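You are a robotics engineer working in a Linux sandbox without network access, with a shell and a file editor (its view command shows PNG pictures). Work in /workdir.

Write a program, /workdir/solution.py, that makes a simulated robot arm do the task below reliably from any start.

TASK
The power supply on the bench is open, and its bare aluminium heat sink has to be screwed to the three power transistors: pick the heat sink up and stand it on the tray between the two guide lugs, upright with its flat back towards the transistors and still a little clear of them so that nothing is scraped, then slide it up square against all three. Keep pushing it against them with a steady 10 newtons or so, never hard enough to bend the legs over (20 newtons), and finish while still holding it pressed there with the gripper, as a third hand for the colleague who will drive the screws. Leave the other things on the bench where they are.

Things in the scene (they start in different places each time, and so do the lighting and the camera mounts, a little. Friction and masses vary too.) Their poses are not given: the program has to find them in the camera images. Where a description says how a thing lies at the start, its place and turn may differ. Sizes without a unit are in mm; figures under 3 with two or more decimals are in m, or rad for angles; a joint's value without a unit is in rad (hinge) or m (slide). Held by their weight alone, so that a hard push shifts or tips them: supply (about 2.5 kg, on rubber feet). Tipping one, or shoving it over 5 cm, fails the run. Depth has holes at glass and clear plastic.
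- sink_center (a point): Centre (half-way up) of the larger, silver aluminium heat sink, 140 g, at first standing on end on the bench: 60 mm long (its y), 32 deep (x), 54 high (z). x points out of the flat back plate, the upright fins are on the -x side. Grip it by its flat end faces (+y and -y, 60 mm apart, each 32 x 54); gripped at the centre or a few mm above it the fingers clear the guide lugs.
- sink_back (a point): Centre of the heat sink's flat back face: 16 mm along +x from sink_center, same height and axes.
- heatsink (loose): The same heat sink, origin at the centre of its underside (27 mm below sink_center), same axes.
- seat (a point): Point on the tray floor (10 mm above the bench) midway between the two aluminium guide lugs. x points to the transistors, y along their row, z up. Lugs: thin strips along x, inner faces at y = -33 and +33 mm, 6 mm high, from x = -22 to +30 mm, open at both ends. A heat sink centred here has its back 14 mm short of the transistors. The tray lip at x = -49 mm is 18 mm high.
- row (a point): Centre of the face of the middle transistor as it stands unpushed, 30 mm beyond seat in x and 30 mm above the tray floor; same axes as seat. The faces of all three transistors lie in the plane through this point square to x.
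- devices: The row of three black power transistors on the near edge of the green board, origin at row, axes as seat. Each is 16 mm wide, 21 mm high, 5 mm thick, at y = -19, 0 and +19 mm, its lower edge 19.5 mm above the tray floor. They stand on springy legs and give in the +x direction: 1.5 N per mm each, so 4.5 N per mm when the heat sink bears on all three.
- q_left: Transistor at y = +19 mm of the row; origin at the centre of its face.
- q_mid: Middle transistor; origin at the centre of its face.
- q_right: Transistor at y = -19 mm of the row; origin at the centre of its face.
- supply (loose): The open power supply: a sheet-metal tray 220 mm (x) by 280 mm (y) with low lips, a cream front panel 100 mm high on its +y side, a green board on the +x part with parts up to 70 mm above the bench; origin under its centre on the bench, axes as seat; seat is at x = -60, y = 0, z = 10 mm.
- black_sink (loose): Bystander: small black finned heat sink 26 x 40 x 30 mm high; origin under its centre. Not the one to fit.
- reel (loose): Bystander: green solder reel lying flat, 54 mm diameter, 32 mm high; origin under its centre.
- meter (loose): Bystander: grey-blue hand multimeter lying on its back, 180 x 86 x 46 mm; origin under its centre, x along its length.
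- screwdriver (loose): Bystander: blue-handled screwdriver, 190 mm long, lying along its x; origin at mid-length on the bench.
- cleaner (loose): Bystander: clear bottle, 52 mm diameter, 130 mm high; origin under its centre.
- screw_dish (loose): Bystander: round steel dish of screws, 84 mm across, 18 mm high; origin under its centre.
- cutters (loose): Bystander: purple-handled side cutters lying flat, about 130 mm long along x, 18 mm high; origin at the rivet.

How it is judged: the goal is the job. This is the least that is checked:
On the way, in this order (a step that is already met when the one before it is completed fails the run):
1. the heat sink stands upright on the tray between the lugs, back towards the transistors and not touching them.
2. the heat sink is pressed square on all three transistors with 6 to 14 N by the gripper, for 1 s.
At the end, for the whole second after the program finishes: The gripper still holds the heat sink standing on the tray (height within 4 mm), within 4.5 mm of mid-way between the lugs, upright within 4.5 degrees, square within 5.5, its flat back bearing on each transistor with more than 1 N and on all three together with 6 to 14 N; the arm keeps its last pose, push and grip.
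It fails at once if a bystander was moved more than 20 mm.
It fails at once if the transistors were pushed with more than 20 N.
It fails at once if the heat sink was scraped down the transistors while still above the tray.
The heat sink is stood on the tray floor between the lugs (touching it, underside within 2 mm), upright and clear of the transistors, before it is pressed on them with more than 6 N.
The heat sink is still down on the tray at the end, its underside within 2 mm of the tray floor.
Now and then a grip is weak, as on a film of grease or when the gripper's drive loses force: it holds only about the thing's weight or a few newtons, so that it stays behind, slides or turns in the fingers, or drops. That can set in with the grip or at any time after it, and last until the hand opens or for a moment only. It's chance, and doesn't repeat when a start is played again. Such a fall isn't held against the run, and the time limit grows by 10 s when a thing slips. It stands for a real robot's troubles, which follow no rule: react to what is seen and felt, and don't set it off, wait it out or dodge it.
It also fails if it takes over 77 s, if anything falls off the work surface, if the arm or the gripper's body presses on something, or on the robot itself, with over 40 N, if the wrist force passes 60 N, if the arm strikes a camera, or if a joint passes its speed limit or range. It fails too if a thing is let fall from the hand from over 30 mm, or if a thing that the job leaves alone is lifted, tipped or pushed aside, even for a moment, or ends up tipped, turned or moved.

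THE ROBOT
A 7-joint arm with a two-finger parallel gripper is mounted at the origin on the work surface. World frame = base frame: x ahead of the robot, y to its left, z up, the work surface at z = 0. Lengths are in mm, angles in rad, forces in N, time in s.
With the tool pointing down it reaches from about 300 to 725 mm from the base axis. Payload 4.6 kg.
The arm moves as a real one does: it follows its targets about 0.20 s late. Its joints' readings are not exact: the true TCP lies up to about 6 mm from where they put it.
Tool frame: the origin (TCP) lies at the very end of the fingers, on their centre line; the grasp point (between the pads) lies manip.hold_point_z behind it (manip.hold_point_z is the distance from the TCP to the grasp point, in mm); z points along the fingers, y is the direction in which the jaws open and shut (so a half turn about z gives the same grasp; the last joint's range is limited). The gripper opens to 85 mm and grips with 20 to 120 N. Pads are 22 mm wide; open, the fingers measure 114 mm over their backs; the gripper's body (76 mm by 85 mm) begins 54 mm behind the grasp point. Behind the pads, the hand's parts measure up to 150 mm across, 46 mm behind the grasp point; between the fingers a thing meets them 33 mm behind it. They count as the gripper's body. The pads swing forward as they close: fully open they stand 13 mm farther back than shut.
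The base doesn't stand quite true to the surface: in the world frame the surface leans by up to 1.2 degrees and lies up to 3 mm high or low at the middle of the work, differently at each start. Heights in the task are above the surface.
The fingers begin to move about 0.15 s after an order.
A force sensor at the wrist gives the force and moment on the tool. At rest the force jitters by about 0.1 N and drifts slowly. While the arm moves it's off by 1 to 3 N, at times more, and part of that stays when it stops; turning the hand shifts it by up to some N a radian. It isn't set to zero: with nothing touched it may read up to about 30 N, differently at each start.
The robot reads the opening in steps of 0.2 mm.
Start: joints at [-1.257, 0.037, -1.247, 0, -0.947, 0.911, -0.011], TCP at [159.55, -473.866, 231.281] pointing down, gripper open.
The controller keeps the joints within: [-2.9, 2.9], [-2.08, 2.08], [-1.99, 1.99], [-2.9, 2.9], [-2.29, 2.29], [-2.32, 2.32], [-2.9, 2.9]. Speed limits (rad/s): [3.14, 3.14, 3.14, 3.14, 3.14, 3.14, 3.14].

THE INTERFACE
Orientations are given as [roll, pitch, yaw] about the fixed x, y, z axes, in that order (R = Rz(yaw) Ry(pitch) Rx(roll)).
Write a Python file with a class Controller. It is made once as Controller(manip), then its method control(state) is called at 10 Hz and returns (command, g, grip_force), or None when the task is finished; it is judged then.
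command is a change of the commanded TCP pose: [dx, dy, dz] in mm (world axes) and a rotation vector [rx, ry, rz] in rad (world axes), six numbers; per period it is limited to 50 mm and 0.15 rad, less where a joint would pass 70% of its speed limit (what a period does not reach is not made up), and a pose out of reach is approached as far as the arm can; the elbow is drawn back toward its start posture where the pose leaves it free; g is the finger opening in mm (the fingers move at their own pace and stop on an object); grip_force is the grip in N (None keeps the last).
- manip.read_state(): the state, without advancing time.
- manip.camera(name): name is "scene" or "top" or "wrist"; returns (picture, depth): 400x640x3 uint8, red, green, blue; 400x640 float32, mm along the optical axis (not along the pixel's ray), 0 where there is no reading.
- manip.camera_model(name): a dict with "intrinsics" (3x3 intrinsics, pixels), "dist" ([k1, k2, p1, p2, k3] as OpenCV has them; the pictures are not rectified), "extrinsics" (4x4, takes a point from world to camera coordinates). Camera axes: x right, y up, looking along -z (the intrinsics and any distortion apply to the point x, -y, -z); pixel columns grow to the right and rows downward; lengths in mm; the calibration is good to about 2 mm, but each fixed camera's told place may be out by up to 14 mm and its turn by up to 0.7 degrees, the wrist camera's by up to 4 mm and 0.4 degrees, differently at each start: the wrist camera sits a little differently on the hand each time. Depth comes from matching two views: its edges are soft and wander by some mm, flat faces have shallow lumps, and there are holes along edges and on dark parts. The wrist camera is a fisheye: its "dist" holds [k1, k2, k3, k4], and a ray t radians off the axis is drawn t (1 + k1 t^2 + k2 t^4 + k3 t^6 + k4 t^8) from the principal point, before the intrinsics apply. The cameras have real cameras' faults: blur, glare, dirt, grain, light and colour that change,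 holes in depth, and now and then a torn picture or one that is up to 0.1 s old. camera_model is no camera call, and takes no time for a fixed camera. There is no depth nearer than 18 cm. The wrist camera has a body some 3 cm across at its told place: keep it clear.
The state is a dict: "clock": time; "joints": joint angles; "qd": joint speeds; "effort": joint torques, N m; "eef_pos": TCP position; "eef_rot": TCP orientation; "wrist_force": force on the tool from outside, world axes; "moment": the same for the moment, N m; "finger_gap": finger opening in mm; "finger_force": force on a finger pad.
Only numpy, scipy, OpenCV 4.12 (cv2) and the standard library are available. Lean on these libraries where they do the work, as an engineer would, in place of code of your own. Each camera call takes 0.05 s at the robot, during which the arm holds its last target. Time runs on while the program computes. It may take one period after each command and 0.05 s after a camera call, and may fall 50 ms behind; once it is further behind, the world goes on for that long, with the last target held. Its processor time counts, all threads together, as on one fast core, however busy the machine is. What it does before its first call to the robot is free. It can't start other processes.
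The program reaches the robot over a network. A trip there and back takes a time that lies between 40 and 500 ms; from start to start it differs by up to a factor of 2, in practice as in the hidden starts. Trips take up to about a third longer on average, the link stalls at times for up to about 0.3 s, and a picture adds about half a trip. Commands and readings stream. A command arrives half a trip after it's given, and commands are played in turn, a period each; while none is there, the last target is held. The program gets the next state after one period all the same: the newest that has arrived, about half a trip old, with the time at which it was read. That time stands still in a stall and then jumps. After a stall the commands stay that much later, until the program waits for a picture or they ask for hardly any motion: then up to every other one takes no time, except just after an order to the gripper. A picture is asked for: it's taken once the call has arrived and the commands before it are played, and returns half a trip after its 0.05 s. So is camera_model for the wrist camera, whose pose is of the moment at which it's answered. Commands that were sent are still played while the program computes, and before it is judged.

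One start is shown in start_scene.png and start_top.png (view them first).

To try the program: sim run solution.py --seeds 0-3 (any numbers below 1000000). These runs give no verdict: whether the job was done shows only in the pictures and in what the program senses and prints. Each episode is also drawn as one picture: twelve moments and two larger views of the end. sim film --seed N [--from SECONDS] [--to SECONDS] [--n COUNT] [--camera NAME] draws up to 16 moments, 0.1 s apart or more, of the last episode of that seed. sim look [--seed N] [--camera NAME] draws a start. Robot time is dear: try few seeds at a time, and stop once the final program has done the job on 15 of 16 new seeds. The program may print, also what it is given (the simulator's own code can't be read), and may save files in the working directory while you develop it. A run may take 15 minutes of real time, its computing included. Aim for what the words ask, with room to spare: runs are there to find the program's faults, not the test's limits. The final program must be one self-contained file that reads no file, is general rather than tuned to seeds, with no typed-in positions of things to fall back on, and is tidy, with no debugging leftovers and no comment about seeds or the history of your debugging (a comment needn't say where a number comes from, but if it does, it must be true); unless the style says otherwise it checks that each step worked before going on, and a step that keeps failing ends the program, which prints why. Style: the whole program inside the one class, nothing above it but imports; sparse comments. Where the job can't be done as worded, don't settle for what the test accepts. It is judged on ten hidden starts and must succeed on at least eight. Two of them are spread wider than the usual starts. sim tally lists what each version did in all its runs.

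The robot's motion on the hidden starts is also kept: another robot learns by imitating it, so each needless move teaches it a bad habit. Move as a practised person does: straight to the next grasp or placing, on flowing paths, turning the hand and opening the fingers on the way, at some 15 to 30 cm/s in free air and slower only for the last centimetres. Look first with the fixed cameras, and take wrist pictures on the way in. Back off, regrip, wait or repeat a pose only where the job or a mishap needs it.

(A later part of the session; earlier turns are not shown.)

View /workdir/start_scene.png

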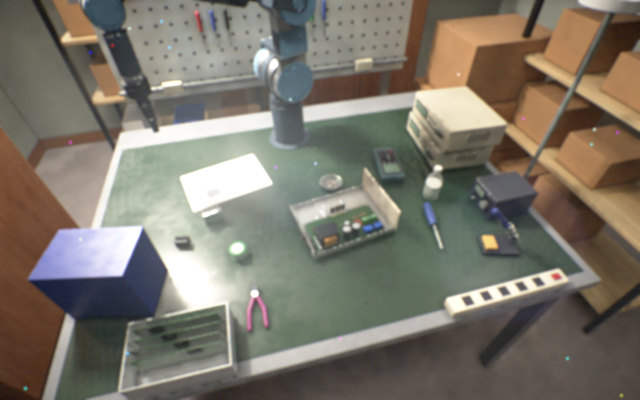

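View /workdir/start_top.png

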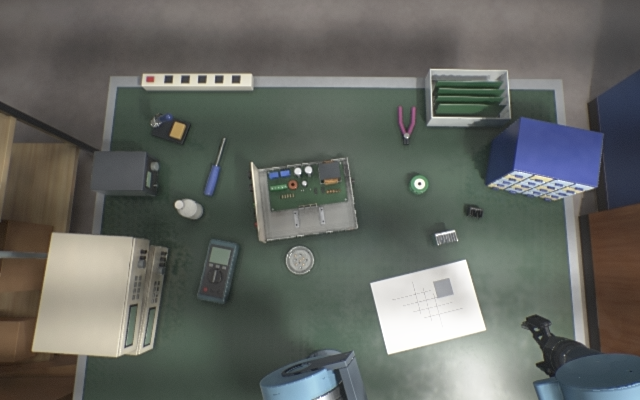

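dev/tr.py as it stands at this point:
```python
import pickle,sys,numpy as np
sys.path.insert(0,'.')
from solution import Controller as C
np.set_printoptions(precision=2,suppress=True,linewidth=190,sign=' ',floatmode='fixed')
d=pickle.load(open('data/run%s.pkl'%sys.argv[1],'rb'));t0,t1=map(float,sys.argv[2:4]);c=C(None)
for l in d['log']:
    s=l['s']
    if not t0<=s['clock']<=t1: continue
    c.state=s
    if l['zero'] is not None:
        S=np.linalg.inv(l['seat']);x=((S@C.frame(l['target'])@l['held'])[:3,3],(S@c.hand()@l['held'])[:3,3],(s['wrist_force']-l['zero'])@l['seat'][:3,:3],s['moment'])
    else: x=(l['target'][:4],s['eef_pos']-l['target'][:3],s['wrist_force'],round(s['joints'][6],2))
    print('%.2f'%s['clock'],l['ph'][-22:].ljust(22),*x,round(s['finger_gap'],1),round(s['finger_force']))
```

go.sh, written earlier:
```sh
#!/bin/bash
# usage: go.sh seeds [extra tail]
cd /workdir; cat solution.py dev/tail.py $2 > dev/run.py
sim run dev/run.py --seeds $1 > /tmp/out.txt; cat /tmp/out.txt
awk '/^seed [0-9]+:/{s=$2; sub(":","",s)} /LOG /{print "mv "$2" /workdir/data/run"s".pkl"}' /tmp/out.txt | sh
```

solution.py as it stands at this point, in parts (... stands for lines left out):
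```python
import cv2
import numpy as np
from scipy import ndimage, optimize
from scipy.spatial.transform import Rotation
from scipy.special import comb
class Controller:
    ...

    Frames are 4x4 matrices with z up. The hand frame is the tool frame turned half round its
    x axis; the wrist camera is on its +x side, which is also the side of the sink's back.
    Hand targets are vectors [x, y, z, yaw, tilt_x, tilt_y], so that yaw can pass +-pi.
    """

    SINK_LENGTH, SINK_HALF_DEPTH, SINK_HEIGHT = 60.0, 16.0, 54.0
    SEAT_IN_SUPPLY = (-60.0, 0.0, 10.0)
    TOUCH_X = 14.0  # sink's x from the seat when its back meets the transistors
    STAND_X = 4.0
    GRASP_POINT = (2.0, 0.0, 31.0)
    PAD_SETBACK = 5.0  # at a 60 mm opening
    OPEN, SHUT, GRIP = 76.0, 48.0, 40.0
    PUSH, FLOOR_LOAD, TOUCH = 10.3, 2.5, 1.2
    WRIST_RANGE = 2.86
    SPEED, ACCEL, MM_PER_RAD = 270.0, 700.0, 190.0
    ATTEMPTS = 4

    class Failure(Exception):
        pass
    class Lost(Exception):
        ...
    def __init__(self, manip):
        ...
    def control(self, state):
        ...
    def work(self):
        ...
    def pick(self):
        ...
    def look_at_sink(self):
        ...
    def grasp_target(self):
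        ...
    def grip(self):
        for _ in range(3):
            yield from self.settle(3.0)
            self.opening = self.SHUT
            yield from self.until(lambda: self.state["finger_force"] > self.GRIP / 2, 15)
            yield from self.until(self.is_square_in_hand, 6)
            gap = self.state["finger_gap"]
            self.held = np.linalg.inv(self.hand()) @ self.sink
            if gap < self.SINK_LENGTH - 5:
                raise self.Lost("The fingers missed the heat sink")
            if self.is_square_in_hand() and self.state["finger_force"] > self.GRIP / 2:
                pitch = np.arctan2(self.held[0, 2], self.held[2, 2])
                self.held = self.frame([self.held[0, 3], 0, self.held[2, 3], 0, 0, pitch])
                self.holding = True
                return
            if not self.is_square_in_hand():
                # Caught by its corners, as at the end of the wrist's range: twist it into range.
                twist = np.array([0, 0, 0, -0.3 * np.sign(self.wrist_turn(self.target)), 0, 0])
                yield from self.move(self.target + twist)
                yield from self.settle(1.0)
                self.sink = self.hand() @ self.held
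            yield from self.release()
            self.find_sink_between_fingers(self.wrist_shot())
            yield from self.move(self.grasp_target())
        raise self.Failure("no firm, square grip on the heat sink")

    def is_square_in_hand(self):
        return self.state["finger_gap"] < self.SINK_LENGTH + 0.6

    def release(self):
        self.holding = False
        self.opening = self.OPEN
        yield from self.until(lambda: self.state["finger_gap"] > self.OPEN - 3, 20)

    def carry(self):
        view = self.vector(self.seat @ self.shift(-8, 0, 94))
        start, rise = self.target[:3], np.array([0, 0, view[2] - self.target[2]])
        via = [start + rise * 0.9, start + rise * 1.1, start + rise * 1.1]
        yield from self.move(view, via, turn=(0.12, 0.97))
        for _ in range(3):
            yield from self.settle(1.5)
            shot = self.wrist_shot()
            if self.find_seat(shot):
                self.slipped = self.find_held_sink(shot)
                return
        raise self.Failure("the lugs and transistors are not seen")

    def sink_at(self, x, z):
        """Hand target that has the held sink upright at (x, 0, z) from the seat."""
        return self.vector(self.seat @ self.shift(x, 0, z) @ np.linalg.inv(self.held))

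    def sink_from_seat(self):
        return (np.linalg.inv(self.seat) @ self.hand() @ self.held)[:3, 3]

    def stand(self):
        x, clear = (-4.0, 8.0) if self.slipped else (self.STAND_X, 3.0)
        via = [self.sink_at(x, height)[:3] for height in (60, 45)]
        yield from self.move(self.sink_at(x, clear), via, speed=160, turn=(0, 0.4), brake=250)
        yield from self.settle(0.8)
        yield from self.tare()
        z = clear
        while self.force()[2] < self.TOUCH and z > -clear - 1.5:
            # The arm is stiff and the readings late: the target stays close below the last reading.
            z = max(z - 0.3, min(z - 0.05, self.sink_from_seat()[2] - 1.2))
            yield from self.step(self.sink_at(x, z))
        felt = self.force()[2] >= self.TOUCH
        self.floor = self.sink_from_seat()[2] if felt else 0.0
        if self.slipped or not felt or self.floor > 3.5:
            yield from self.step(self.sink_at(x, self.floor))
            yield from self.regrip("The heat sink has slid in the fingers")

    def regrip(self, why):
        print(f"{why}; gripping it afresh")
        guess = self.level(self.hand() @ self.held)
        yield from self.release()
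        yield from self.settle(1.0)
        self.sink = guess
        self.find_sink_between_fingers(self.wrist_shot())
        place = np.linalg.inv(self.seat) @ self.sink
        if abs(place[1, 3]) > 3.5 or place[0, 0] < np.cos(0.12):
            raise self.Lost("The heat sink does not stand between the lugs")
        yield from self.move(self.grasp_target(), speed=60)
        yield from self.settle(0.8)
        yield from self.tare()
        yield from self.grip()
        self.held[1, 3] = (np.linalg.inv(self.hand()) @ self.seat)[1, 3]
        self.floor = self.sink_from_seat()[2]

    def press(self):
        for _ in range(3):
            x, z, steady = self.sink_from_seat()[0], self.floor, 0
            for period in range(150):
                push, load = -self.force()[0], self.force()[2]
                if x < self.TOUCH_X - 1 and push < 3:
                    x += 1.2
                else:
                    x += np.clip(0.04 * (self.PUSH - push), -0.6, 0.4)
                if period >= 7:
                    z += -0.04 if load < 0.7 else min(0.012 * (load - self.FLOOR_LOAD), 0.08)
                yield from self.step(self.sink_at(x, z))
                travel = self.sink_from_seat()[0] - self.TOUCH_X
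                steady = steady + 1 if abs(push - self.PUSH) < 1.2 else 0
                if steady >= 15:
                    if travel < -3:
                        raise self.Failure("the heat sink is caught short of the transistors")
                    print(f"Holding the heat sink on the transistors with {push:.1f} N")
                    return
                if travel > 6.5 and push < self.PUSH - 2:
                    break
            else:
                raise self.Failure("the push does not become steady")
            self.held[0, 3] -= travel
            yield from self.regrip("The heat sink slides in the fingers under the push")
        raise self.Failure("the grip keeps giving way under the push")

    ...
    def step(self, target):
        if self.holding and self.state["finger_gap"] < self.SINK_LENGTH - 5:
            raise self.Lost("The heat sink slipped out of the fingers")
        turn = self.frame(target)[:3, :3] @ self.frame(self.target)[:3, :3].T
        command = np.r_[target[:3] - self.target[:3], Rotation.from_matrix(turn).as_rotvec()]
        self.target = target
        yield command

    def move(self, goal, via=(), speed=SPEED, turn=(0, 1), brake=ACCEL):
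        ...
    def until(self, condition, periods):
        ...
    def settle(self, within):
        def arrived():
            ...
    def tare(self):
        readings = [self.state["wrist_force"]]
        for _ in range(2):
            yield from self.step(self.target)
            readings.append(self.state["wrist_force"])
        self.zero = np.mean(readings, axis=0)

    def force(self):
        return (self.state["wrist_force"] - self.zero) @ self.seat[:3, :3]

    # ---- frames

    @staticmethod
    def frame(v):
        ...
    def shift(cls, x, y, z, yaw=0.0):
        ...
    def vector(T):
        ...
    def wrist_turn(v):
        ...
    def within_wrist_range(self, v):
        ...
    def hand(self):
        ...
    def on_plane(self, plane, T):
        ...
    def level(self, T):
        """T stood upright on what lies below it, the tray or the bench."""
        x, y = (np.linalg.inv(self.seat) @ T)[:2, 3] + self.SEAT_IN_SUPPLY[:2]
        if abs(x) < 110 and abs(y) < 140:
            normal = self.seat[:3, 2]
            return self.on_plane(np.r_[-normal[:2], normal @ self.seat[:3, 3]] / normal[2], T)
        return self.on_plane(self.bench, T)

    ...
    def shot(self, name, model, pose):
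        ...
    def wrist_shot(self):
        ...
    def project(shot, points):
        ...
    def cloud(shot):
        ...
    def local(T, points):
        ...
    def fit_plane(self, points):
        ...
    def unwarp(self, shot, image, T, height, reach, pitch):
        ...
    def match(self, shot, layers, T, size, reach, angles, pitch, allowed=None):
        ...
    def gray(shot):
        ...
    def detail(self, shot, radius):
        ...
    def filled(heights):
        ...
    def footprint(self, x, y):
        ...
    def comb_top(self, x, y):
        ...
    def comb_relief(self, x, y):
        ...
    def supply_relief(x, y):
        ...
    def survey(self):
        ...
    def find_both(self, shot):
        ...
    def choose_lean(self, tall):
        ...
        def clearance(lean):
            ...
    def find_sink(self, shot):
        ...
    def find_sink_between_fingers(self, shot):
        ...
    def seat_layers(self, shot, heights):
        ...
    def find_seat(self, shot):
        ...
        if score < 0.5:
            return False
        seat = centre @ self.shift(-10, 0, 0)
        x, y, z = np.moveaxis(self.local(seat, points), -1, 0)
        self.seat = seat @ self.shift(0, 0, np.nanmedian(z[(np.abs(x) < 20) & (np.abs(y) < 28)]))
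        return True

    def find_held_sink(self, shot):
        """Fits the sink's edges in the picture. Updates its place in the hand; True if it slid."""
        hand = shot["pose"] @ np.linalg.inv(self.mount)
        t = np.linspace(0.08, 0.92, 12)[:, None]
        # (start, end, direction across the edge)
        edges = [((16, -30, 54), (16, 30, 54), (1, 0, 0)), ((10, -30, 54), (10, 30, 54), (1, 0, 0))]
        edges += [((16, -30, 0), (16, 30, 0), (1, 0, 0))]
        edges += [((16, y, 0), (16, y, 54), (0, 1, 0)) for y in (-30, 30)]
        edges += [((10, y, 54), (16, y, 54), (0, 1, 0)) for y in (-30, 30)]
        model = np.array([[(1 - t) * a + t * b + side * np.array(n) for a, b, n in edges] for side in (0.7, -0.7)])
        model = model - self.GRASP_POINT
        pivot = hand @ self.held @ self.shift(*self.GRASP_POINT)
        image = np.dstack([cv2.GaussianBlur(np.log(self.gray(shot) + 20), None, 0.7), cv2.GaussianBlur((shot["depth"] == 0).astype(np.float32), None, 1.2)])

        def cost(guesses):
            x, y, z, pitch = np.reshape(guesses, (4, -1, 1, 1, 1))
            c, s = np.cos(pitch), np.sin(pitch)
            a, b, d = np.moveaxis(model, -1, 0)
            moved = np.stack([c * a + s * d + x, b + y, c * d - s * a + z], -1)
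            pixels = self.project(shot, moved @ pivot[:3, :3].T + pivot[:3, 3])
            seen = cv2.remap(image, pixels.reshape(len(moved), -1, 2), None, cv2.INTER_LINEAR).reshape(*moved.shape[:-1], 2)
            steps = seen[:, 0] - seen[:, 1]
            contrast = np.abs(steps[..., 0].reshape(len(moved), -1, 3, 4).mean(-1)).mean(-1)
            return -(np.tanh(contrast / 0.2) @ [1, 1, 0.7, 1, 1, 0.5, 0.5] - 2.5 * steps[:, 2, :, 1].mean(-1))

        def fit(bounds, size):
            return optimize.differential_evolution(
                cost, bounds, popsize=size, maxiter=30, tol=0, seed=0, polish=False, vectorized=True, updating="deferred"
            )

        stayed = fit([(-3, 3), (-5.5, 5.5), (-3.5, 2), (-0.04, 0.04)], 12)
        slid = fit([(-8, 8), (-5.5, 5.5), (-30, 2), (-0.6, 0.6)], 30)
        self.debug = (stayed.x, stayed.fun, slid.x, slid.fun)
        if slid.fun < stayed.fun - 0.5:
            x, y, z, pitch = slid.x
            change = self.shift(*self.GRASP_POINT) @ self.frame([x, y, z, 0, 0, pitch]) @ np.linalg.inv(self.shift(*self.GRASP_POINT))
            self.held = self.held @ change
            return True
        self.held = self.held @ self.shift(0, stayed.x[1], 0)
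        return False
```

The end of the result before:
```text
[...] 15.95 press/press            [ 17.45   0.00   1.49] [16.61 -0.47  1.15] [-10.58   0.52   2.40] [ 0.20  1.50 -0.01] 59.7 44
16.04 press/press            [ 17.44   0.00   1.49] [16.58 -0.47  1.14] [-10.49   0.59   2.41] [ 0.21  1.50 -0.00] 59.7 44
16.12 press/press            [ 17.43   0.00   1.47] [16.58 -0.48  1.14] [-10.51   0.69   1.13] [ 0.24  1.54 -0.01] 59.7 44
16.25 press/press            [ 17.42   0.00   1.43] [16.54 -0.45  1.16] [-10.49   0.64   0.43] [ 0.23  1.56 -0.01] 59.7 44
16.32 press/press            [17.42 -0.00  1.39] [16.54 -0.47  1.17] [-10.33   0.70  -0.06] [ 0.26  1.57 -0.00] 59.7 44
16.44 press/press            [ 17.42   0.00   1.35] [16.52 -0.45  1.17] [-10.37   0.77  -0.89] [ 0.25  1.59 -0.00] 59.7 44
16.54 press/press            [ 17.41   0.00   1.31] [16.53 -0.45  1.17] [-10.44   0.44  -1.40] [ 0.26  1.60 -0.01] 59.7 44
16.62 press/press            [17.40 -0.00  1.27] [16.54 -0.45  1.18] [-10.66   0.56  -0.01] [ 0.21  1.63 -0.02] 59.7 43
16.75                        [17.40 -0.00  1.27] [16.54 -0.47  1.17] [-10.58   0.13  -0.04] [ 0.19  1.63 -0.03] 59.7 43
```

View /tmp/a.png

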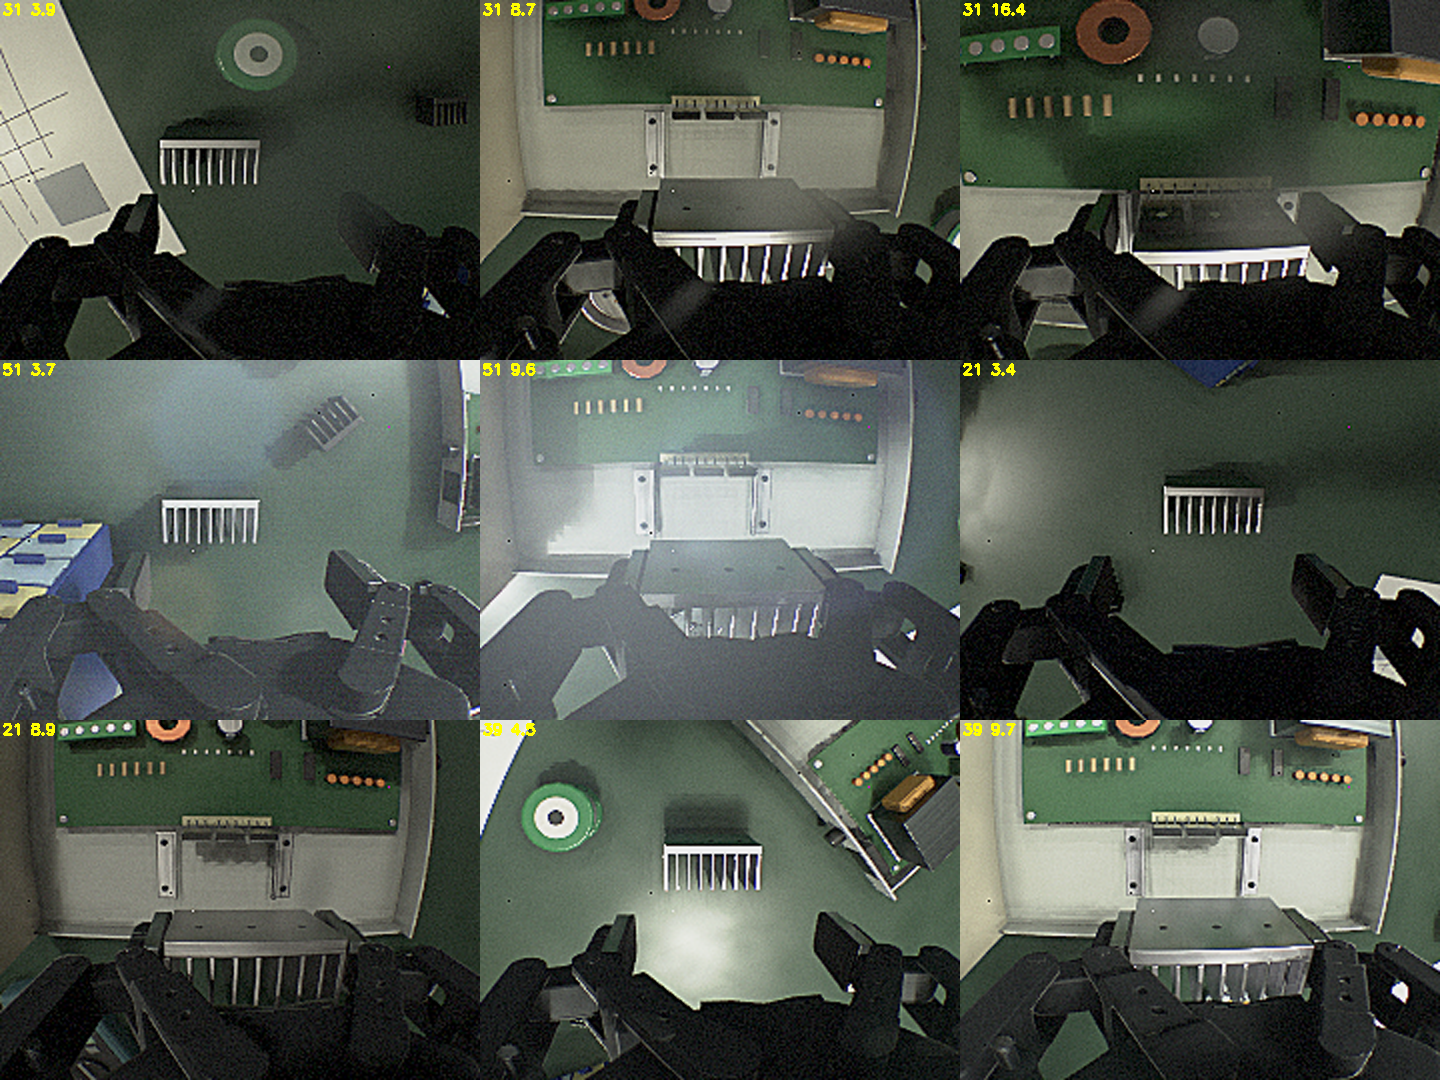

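```bash
cd /workdir; python3 dev/tr.py 31 5.3 9 | awk '{print $1,$2,$(NF-1),$NF}' | tr '\n' ';'; python3 - <<'E'
s=open('solution.py').read()
def R(a,b):
    global s
    assert a in s,a
    s=s.replace(a,b)
R('''            if self.find_seat(shot):
                self.slipped = self.find_held_sink(shot)
                return
''','''            if self.find_seat(shot):
                self.slipped, aside = self.find_held_sink(shot)
                # The fingers centre the sink, so what it seems to lie aside is the camera's error.
                self.mount[1, 3] -= aside
                self.seat[:3, 3] -= aside * self.hand()[:3, 1]
                return
''')
R('''        self.held[1, 3] = (np.linalg.inv(self.hand()) @ self.seat)[1, 3]
''','')
R('''                    z += -0.04 if load < 0.7 else min(0.012 * (load - self.FLOOR_LOAD), 0.08)
''','''                    z += np.clip(0.014 * (load - np.clip(load, *self.FLOOR_LOAD)), -0.04, 0.08)
''')
R("10.3, 2.5, 1.2","10.3, (2.5, 4.0), 1.2")
R("steady >= 15","steady >= 13")
R("if travel > 6.5 and push < self.PUSH - 2:","if travel - push / self.ROW_STIFFNESS > 4.5:")
R("self.held[0, 3] -= travel","self.held = np.linalg.inv(self.hand()) @ self.seat @ self.shift(self.TOUCH_X, 0, 0)")
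R("    STAND_X = 4.0\n","    STAND_X = 4.0\n    ROW_STIFFNESS = 4.5\n")
a=s.index("    def find_held_sink")
s=s[:a]+'''    def find_held_sink(self, shot):
        """Fits the held sink's edges; returns whether it has slid, and how far aside it is seen."""
        # Edges as (start, end, step across, weight): plate top, bottom, corners, plate ends, fins.
        edges = [((16, -30, 0), (16, 30, 0), (0.7, 0, 0), 0.7)]
        edges += [((x, -30, 54), (x, 30, 54), (0.7, 0, 0), 1) for x in (10, 16)]
        edges += [((16, y, 0), (16, y, 54), (0, 0.7, 0), 1) for y in (-30, 30)]
        edges += [((10, y, 54), (16, y, 54), (0, 0.7, 0), 0.5) for y in (-30, 30)]
        edges += [((0, y, 54), (9, y, 54), (0, 1.2, 0), 0.25) for y in 7.2 * np.arange(-3, 3) + 1.2]
        start, end, across, weights = map(np.array, zip(*edges))
        along = np.linspace(start, end, 14, axis=1)[:, 1:-1] - self.GRASP_POINT
        a, b, d = np.moveaxis([along + across[:, None], along - across[:, None]], -1, 0)
        pivot = self.held @ self.shift(*self.GRASP_POINT)
        to_world = shot["pose"] @ np.linalg.inv(self.mount) @ pivot
        # The sink is too near to have depth, which outlines its bottom edge in any light.
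        near = cv2.GaussianBlur((shot["depth"] == 0).astype(np.float32), None, 1.2)
        image = np.dstack([cv2.GaussianBlur(np.log(self.gray(shot) + 20), None, 0.7), near])

        def cost(guesses):
            x, y, z, pitch = np.reshape(guesses, (4, -1, 1, 1, 1))
            c, s = np.cos(pitch), np.sin(pitch)
            moved = np.stack([c * a + s * d + x, b + y, c * d - s * a + z], -1)
            pixels = self.project(shot, moved @ to_world[:3, :3].T + to_world[:3, 3])
            seen = cv2.remap(image, pixels.reshape(len(moved), -1, 2), None, cv2.INTER_LINEAR)
            jump = -np.diff(seen.reshape(len(moved), 2, len(edges), 3, 4, 2), axis=1)[:, 0].mean(3)
            contrast = np.abs(jump[..., 0]).mean(-1)
            return 2.5 * jump[:, 0, :, 1].mean(-1) - np.tanh(contrast / 0.2) @ weights

        def fit(bounds, size, rounds):
            options = dict(tol=0, seed=0, polish=False, vectorized=True, updating="deferred")
            return optimize.differential_evolution(cost, bounds, popsize=size, maxiter=rounds, **options)

        stayed = fit([(-3, 2), (-5.5, 5.5), (-4, 2), (-0.04, 0.04)], 12, 15)
        aside = stayed.x[1]
        slid = fit([(-8, 8), (aside - 1.5, aside + 1.5), (-30, 2), (-0.6, 0.6)], 25, 22)
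        self.debug = (stayed.x, round(stayed.fun, 2), slid.x, round(slid.fun, 2))
        if slid.fun > stayed.fun - 0.5:
            return False, aside
        x, aside, z, pitch = slid.x
        self.held = pivot @ self.frame([x, 0, z, 0, 0, pitch]) @ np.linalg.inv(self.shift(*self.GRASP_POINT))
        return True, aside
'''
R("(aside - 1.5, aside + 1.5)","(-5.5, 5.5)")
R('''        aside = stayed.x[1]
''','')
R("return False, aside","return False, stayed.x[1]")
open('solution.py','w').write(s)
E
cat >> dev/off2.py <<'E'
        if 'h' in what and 'carry' in s['ph']:
            c.state=s['state'];h=c.held.copy();r=c.find_held_sink(s);print(f[5:-4],r[0],*c.debug,'%.2fs'%(time.process_time()-t))
            if 'x' in what:
              G=C.shift(*C.GRASP_POINT)
              for v in ([0,0,-6,0,0,0],[2,0,-15,0,0,0],[0,0,-2,0,0,.12],[0,0,-8,0,0,-.3],[-3,0,-5,0,0,.4]):
                c.held=h@G@np.linalg.inv(C.frame(v))@np.linalg.inv(G);r=c.find_held_sink(s);print('      ',np.array(v)[[0,2,5]],r[0],*c.debug[1:])
E
OMP_NUM_THREADS=1 python3 dev/off2.py hx
```

```text
5.37 pick/grip/until 76.0 0;5.46 pick/grip/until 76.0 0;5.58 pick/grip/until 76.0 0;5.67 pick/grip/until 76.0 0;5.77 pick/grip/until 66.8 0;5.86 carry/move 59.7 41;5.95 carry/move 59.7 41;6.07 carry/move 59.7 44;6.17 carry/move 59.7 32;6.28 carry/move 59.7 28;6.38 carry/move 59.7 28;6.47 carry/move 59.7 28;6.56 carry/move 59.7 28;6.65 carry/move 59.7 28;6.76 carry/move 59.7 28;6.87 carry/move 59.7 28;6.96 carry/move 59.7 28;7.07 carry/move 59.7 28;7.16 carry/move 59.7 28;7.27 carry/move 59.7 28;7.37 carry/move 59.7 28;7.45 carry/move 59.7 28;7.58 carry/move 59.7 28;7.67 carry/move 59.7 28;7.78 carry/settle/until 59.7 28;7.86 carry/settle/until 59.7 28;7.94 carry/settle/until 59.7 28;8.07 carry/settle/until 59.7 28;8.16 carry/settle/until 59.7 28;8.26 carry/settle/until 59.7 28;8.37 stand/stand/move 59.7 28;8.89 stand/stand/move 59.7 28;8.89 stand/stand/move 59.7 28;run11 False [-1.61 -1.03 -1.2   0.  ]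 -7.64 [-1.77 -1.21 -1.63 -0.01] -7.58 0.11s
       [ 0 -6  0] False -7.69 [ 1.24 -1.4  -1.54  0.02] -7.53
       [  2 -15   0] True -5.12 [  2.77  -2.02 -11.56   0.01] -7.53
       [ 0.   -2.    0.12] True -6.85 [ 0.99 -1.97  0.83  0.13] -7.57
       [ 0.  -8.  -0.3] True -4.99 [-0.47 -2.06 -5.03 -0.28] -7.62
       [-3.  -5.   0.4] True -4.22 [-5.05 -1.15 -5.48  0.41] -7.62
run21 False [-1.16  0.02 -1.19 -0.  ] -7.51 [-1.    0.25 -0.69  0.  ] -7.5 0.10s
       [ 0 -6  0] False -7.13 [-1.22 -0.28 -7.91 -0.01] -7.48
       [  2 -15   0] True -5.98 [  0.9    0.19 -16.38  -0.01] -7.51
       [ 0.   -2.    0.12] True -6.6 [-0.78  0.3  -2.16  0.12] -7.48
       [ 0.  -8.  -0.3] True -5.1 [ -0.4   -0.45 -11.5   -0.32] -7.3
       [-3.  -5.   0.4] True -4.33 [-4.11  0.21 -5.15  0.4 ] -7.52
run3 False [-0.99 -0.07 -2.47 -0.01] -7.62 [-1.34 -0.36 -3.11 -0.01] -7.57 0.11s
       [ 0 -6  0] False -7.24 [-0.64  0.13 -8.05 -0.01] -7.56
       [  2 -15   0] True -3.57 [  0.54  -0.22 -19.15  -0.01] -7.44
       [ 0.   -2.    0.12] True -6.49 [-1.02  0.07 -3.85  0.12] -7.59
       [ 0.  -8.  -0.3] True -4.47 [ -0.61  -0.07 -10.75  -0.3 ] -7.45
       [-3.  -5.   0.4] True -3.48 [-4.75 -0.28 -6.85  0.4 ] -7.56
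run31 False [-1.17 -2.62 -1.71 -0.01] -7.23 [-1.23 -2.8  -2.12 -0.01] -7.23 0.11s
       [ 0 -6  0] False -6.84 [-1.52 -2.97 -8.47 -0.01] -7.23
       [  2 -15   0] True -4.61 [ -0.03  -3.02 -18.22  -0.02] -7.15
       [ 0.   -2.    0.12] True -6.04 [-0.77 -2.37 -2.81  0.12] -7.22
       [ 0.  -8.  -0.3] True -4.26 [-0.37 -2.56 -9.87 -0.32] -7.18
       [-3.  -5.   0.4] True -4.08 [-4.96 -2.88 -6.33  0.39] -7.21
run39 False [-0.47 -1.67 -1.28  0.  ] -7.58 [-0.74 -2.02 -1.77 -0.  ] -7.56 0.11s
       [ 0 -6  0] True -6.97 [-0.95 -2.01 -8.44 -0.  ] -7.54
       [  2 -15   0] True -4.62 [  1.01  -1.78 -16.86  -0.01] -7.46
       [ 0.   -2.    0.12] True -6.18 [-0.74 -1.84 -3.5   0.12] -7.58
       [ 0.  -8.  -0.3] True -4.89 [-0.01 -1.57 -9.3  -0.3 ] -7.56
       [-3.  -5.   0.4] True -4.29 [-3.64 -1.52 -5.74  0.4 ] -7.53
run48 False [0.42 1.08 1.7  0.01] -6.69 [0.34 1.1  1.74 0.01] -6.68 0.11s
       [ 0 -6  0] False -6.76 [2.82 2.68 0.63 0.03] -6.69
       [  2 -15   0] True -3.99 [  2.85   1.9  -12.02   0.02] -6.57
       [ 0.   -2.    0.12] True -6.08 [ 0.28  1.08 -0.79  0.12] -6.63
       [ 0.  -8.  -0.3] True -4.3 [ 0.05  1.24 -5.88 -0.29] -6.65
       [-3.  -5.   0.4] True -4.05 [-0.39  1.82 -2.04  0.42] -6.65
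run51 False [-1.79  1.01 -2.01 -0.01] -4.73 [-1.61  1.1  -2.   -0.01] -4.72 0.15s
       [ 0 -6  0] False -4.28 [-1.9   0.84 -8.73  0.  ] -4.65
       [  2 -15   0] True -1.91 [  0.02   0.94 -17.52  -0.02] -4.73
       [ 0.   -2.    0.12] True -3.73 [-1.97  1.03 -3.84  0.1 ] -4.74
       [ 0.  -8.  -0.3] True -1.89 [ -1.14   0.93 -11.02  -0.32] -4.73
       [-3.  -5.   0.4] True -2.22 [-5.55  1.09 -6.27  0.38] -4.74
run57 False [-1.56  0.27 -1.66 -0.  ] -7.87 [-2.16  0.07 -2.95 -0.01] -7.87 0.10s
       [ 0 -6  0] False -7.74 [-1.76  0.39 -8.1  -0.01] -7.86
       [  2 -15   0] True -4.77 [  0.06   0.37 -17.23  -0.01] -7.86
       [ 0.   -2.    0.12] True -6.6 [-1.92  0.21 -3.57  0.12] -7.88
       [ 0.  -8.  -0.3] True -5.09 [ -1.16   0.27 -10.17  -0.31] -7.83
       [-3.  -5.   0.4] True -4.23 [-5.41 -0.02 -6.17  0.39] -7.85
```

```bash
cd /workdir; python3 - <<'E'
s=open('solution.py').read()
def R(a,b):
    global s
    assert a in s,a
    s=s.replace(a,b)
a=s.index("    def stand(self)");b=s.index("    def regrip")
s=s[:a]+'''    def stand(self):
        x, z = (-4.0, 13.0) if self.slid else (self.STAND_X, 7.5)
        via = [self.sink_at(x, height)[:3] for height in (60, 45)]
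        yield from self.move(self.sink_at(x, z), via, speed=180, turn=(0, 0.4), brake=300)
        yield from self.settle(3.0)
        free = [self.state["wrist_force"]]
        for _ in range(100):
            self.zero = np.median(free[-9:], axis=0)
            height = self.sink_from_seat()[2]
            if (len(free) > 2 and self.force()[2] > self.TOUCH) or height < (-8 if self.slid else -4):
                break
            free.append(self.state["wrist_force"])
            # The arm is stiff and the readings late: the target stays close below the last reading.
            z = np.clip(height - np.interp(height, (2.5, 5), (1.2, 2.4)), z - 0.8, z - 0.05)
            yield from self.step(self.sink_at(x, z))
        if self.force()[2] <= self.TOUCH:
            raise self.Lost("The heat sink did not meet the tray")
        self.floor = height
        if self.slid or not -2 < height < 3.5 or not self.is_firm():
            yield from self.step(self.sink_at(x, height))
            yield from self.regrip("The grip has given way")

'''+s[b:]
R("self.slipped, aside","self.slid, aside")
R('''            yield from self.until(lambda: self.state["finger_force"] > self.GRIP / 2, 15)
            yield from self.until(self.is_square_in_hand, 6)
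            gap = self.state["finger_gap"]
            self.held = np.linalg.inv(self.hand()) @ self.sink
            if gap < self.SINK_LENGTH - 5:
''','''            yield from self.until(lambda: self.state["finger_force"] > 2 or self.is_empty(), 20)
            yield from self.until(lambda: self.is_square_in_hand() and self.is_firm(), 6)
            self.held = np.linalg.inv(self.hand()) @ self.sink
            if self.is_empty():
''')
R('''if self.is_square_in_hand() and self.state["finger_force"] > self.GRIP / 2:''','''if self.is_square_in_hand() and self.is_firm():''')
R('''    def release(self):''','''    def is_firm(self):
        return self.state["finger_force"] > 0.85 * self.GRIP

    def is_empty(self):
        return self.state["finger_gap"] < self.SINK_LENGTH - 5

    def release(self):''')
R('''if self.holding and self.state["finger_gap"] < self.SINK_LENGTH - 5:''','''if self.holding and self.is_empty():''')
a=s.index("    def tare(");b=s.index("    def force(")
s=s[:a]+s[b:]
R('''        yield from self.settle(0.8)
        yield from self.tare()
''','''        yield from self.settle(1.5)
        self.zero = self.state["wrist_force"] - (0, 0, self.SINK_WEIGHT)
''')
R("    SEAT_IN_SUPPLY","    SINK_WEIGHT = 1.4\n    SEAT_IN_SUPPLY")
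R("        yield from self.settle(1.0)\n        self.sink = guess","        yield from self.settle(1.5)\n        self.sink = guess")
R("                yield from self.settle(1.0)","                yield from self.settle(1.5)")
R('''                if period >= 7:''','''                reached = self.sink_from_seat()[0]
                x = min(x, reached + 4 + (self.PUSH - push) / self.ROW_STIFFNESS)
                if period >= 7:''')
R("travel = self.sink_from_seat()[0] - self.TOUCH_X","travel = reached - self.TOUCH_X")
open('solution.py','w').write(s)
E
cat > dev/i_wrist.py <<'E'
Controller.WRIST_RANGE=2.49
E
cat > dev/i_behind.py <<'E'
B2=Controller
class Controller(B2):
    done=False
    def control(self,s):
        if not self.done and self.holding and hasattr(self,'z0') and s['eef_pos'][2]<self.z0+38: s=dict(s,finger_gap=59.7)
        r=super().control(s)
        if r and self.holding and not self.done:
            if not hasattr(self,'z0'): self.z0=self.target[2]
            if s['eef_pos'][2]<self.z0+25: return r[0],62.,r[2]
            if s['eef_pos'][2]>self.z0+38: self.done=True
        return r
E
cat > dev/i_turn.py <<'E'
B2=Controller
class Controller(B2):
    n=0
    def pick(self):
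        self.n+=1
        if self.n>1:
            yield from super().pick(); return
        self.opening=self.OPEN
        yield from self.look_at_sink()
        G=self.shift(*self.GRASP_POINT)
        self.sink=self.sink@G@self.frame([0,0,9,0,0,-.25])@np.linalg.inv(G)
        g=self.grasp_target()
        yield from self.move(g,[g[:3]+[0,0,80],g[:3]+[0,0,60]],speed=180,turn=(0,.45),brake=350)
        yield from self.grip()
        self.held=self.shift(-2,0,-7.3)
E
dev/go.sh 51 dev/i_wrist.py; dev/go.sh 6 dev/i_behind.py; dev/go.sh 9 dev/i_turn.py
```

```text
seed 51: ran (23.62 s, 0.57 s of it while the program computed)
  peaks (forces smoothed over 0.04 s; joint_speed as a share of its limit): {'wrist_N': 13.44, 'joint_speed': 0.56}
  printed:
    0.4 top [0.85, 0.86, 0.8, 0.34, 0.77] True [ 580.5  -382.74    3.97 -192.01] [498.05 -19.03  10.15  -8.5 ] 0.0
    3.5 sink [0.72, 0.73] True [ 580.46 -395.92   -3.7  -192.01   -0.7     0.09] turn -158
    7.7 between [0.24] [ 0. -0.  0.  0. -0.  0.]
    The heat sink is not seen between the fingers; picking it up again
    9.1 sink [0.7, 0.72] True [ 580.78 -396.5    -3.69 -173.85   -0.7     0.09] turn -140
    14.6 seat [0.74, 0.87, 0.76] True [-0.51  2.25  0.08  0.9 ]
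    14.6 held [] (False, np.float64(1.0114499908942896)) (array([-1.96,  1.01, -2.13,  0.  ]), np.float64(-4.82), array([-1.89,  0.97, -2.58,  0.01]), np.float64(-4.79)) [0. 0. 0.]
    18.2 stood [] floor 1.01 [ 0.06 -0.13  1.33]
    Holding the heat sink on the transistors with 10.5 N
    22.2 pressed [] [17.31 -0.28  1.1 ] [-10.57  -0.07   3.54] gap 59.658
    LOG /workdir/data/r_21830498.pkl
seed 51 drawn, picture: /workdir/pics/film_18_51.png
1 run
seed 6: ran (23.7 s, 0.78 s of it while the program computed)
  peaks (forces smoothed over 0.04 s; joint_speed as a share of its limit): {'wrist_N': 18.26, 'joint_speed': 0.17}
  printed:
    0.3 top [0.88, 0.9, 0.82, 0.31, 0.82] True [ 515.04 -231.35    1.07  -34.  ] [441.97 115.52  10.14  -3.  ] 0.0
    3.5 sink [0.67, 0.7] True [ 516.04 -229.62    1.26  -33.      0.42    1.39] turn -9
    The heat sink slipped out of the fingers; picking it up again
    7.9 sink [0.82, 0.82] True [ 515.44 -230.14    1.27  -32.75    0.42    1.39] turn -9
    9.3 sink [0.62, 0.67] True [ 515.58 -230.84    1.26  -33.75    0.42    1.39] turn -10
    14.5 seat [0.78, 0.89, 0.79] True [ 0.    2.5  -2.04 -0.6 ]
    14.5 held [] (False, np.float64(-1.3414317372508606)) (array([-1.01, -1.34, -2.09, -0.01]), np.float64(-7.21), array([-1.45, -1.51, -2.92, -0.  ]), np.float64(-7.14)) [0. 0. 0.]
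    18.2 stood [] floor 1.02 [-1.03 -0.29  3.93]
    Holding the heat sink on the transistors with 10.9 N
    22.2 pressed [] [16.77 -0.45  1.11] [-10.79   1.11   3.37] gap 59.658
    LOG /workdir/data/r_21855828.pkl
seed 6 drawn, picture: /workdir/pics/film_19_6.png
1 run
seed 9: ran (29.14 s, 0.68 s of it while the program computed)
  peaks (forces smoothed over 0.04 s; joint_speed as a share of its limit): {'wrist_N': 16.53, 'joint_speed': 0.37}
  printed:
    0.4 top [0.87, 0.85, 0.85, 0.37, 0.82] True [ 534.44 -165.18    1.03  -22.  ] [535.44  84.67   8.78   7.5 ] 0.0
    3.5 sink [0.73, 0.71] True [ 521.57 -171.86   -2.04  -20.     -0.58    1.12] turn -2
    7.9 seat [0.73, 0.86, 0.75] True [-7.3   0.59  0.33  0.6 ]
    7.9 held [] (True, np.float64(-1.5675949389852186)) (array([-2.96, -0.01,  1.02,  0.02]), np.float64(-3.54), array([ -4.01,  -1.57, -13.7 ,   0.18]), np.float64(-4.98)) [ -9.63   0.   -12.81]
    The grip has given way; gripping it afresh
    14.2 between [0.14] [ 0. -0.  0.  0.  0. -0.]
    The heat sink is not seen between the fingers; picking it up again
    15.7 sink [0.52, 0.52] True [512.39  78.66   5.91   8.6   -0.58   1.12] turn -0
    19.2 seat [0.8, 0.89, 0.8] True [-0.5  -0.15 -0.03  0.3 ]
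    19.2 held [] (False, np.float64(0.16854556339946114)) (array([-0.85,  0.17, -0.34, -0.01]), np.float64(-4.31), array([  5.21,   3.26, -23.57,   0.47]), np.float64(-3.48)) [0. 0. 0.]
    23.2 stood [] floor 0.15 [-0.55 -0.12  2.42]
    Holding the heat sink on the transistors with 10.2 N
    27.6 pressed [] [16.36 -0.1   0.18] [-10.43  -0.56   4.62] gap 59.658
    LOG /workdir/data/r_21880945.pkl
seed 9 drawn, picture: /workdir/pics/film_20_9.png
1 run
```

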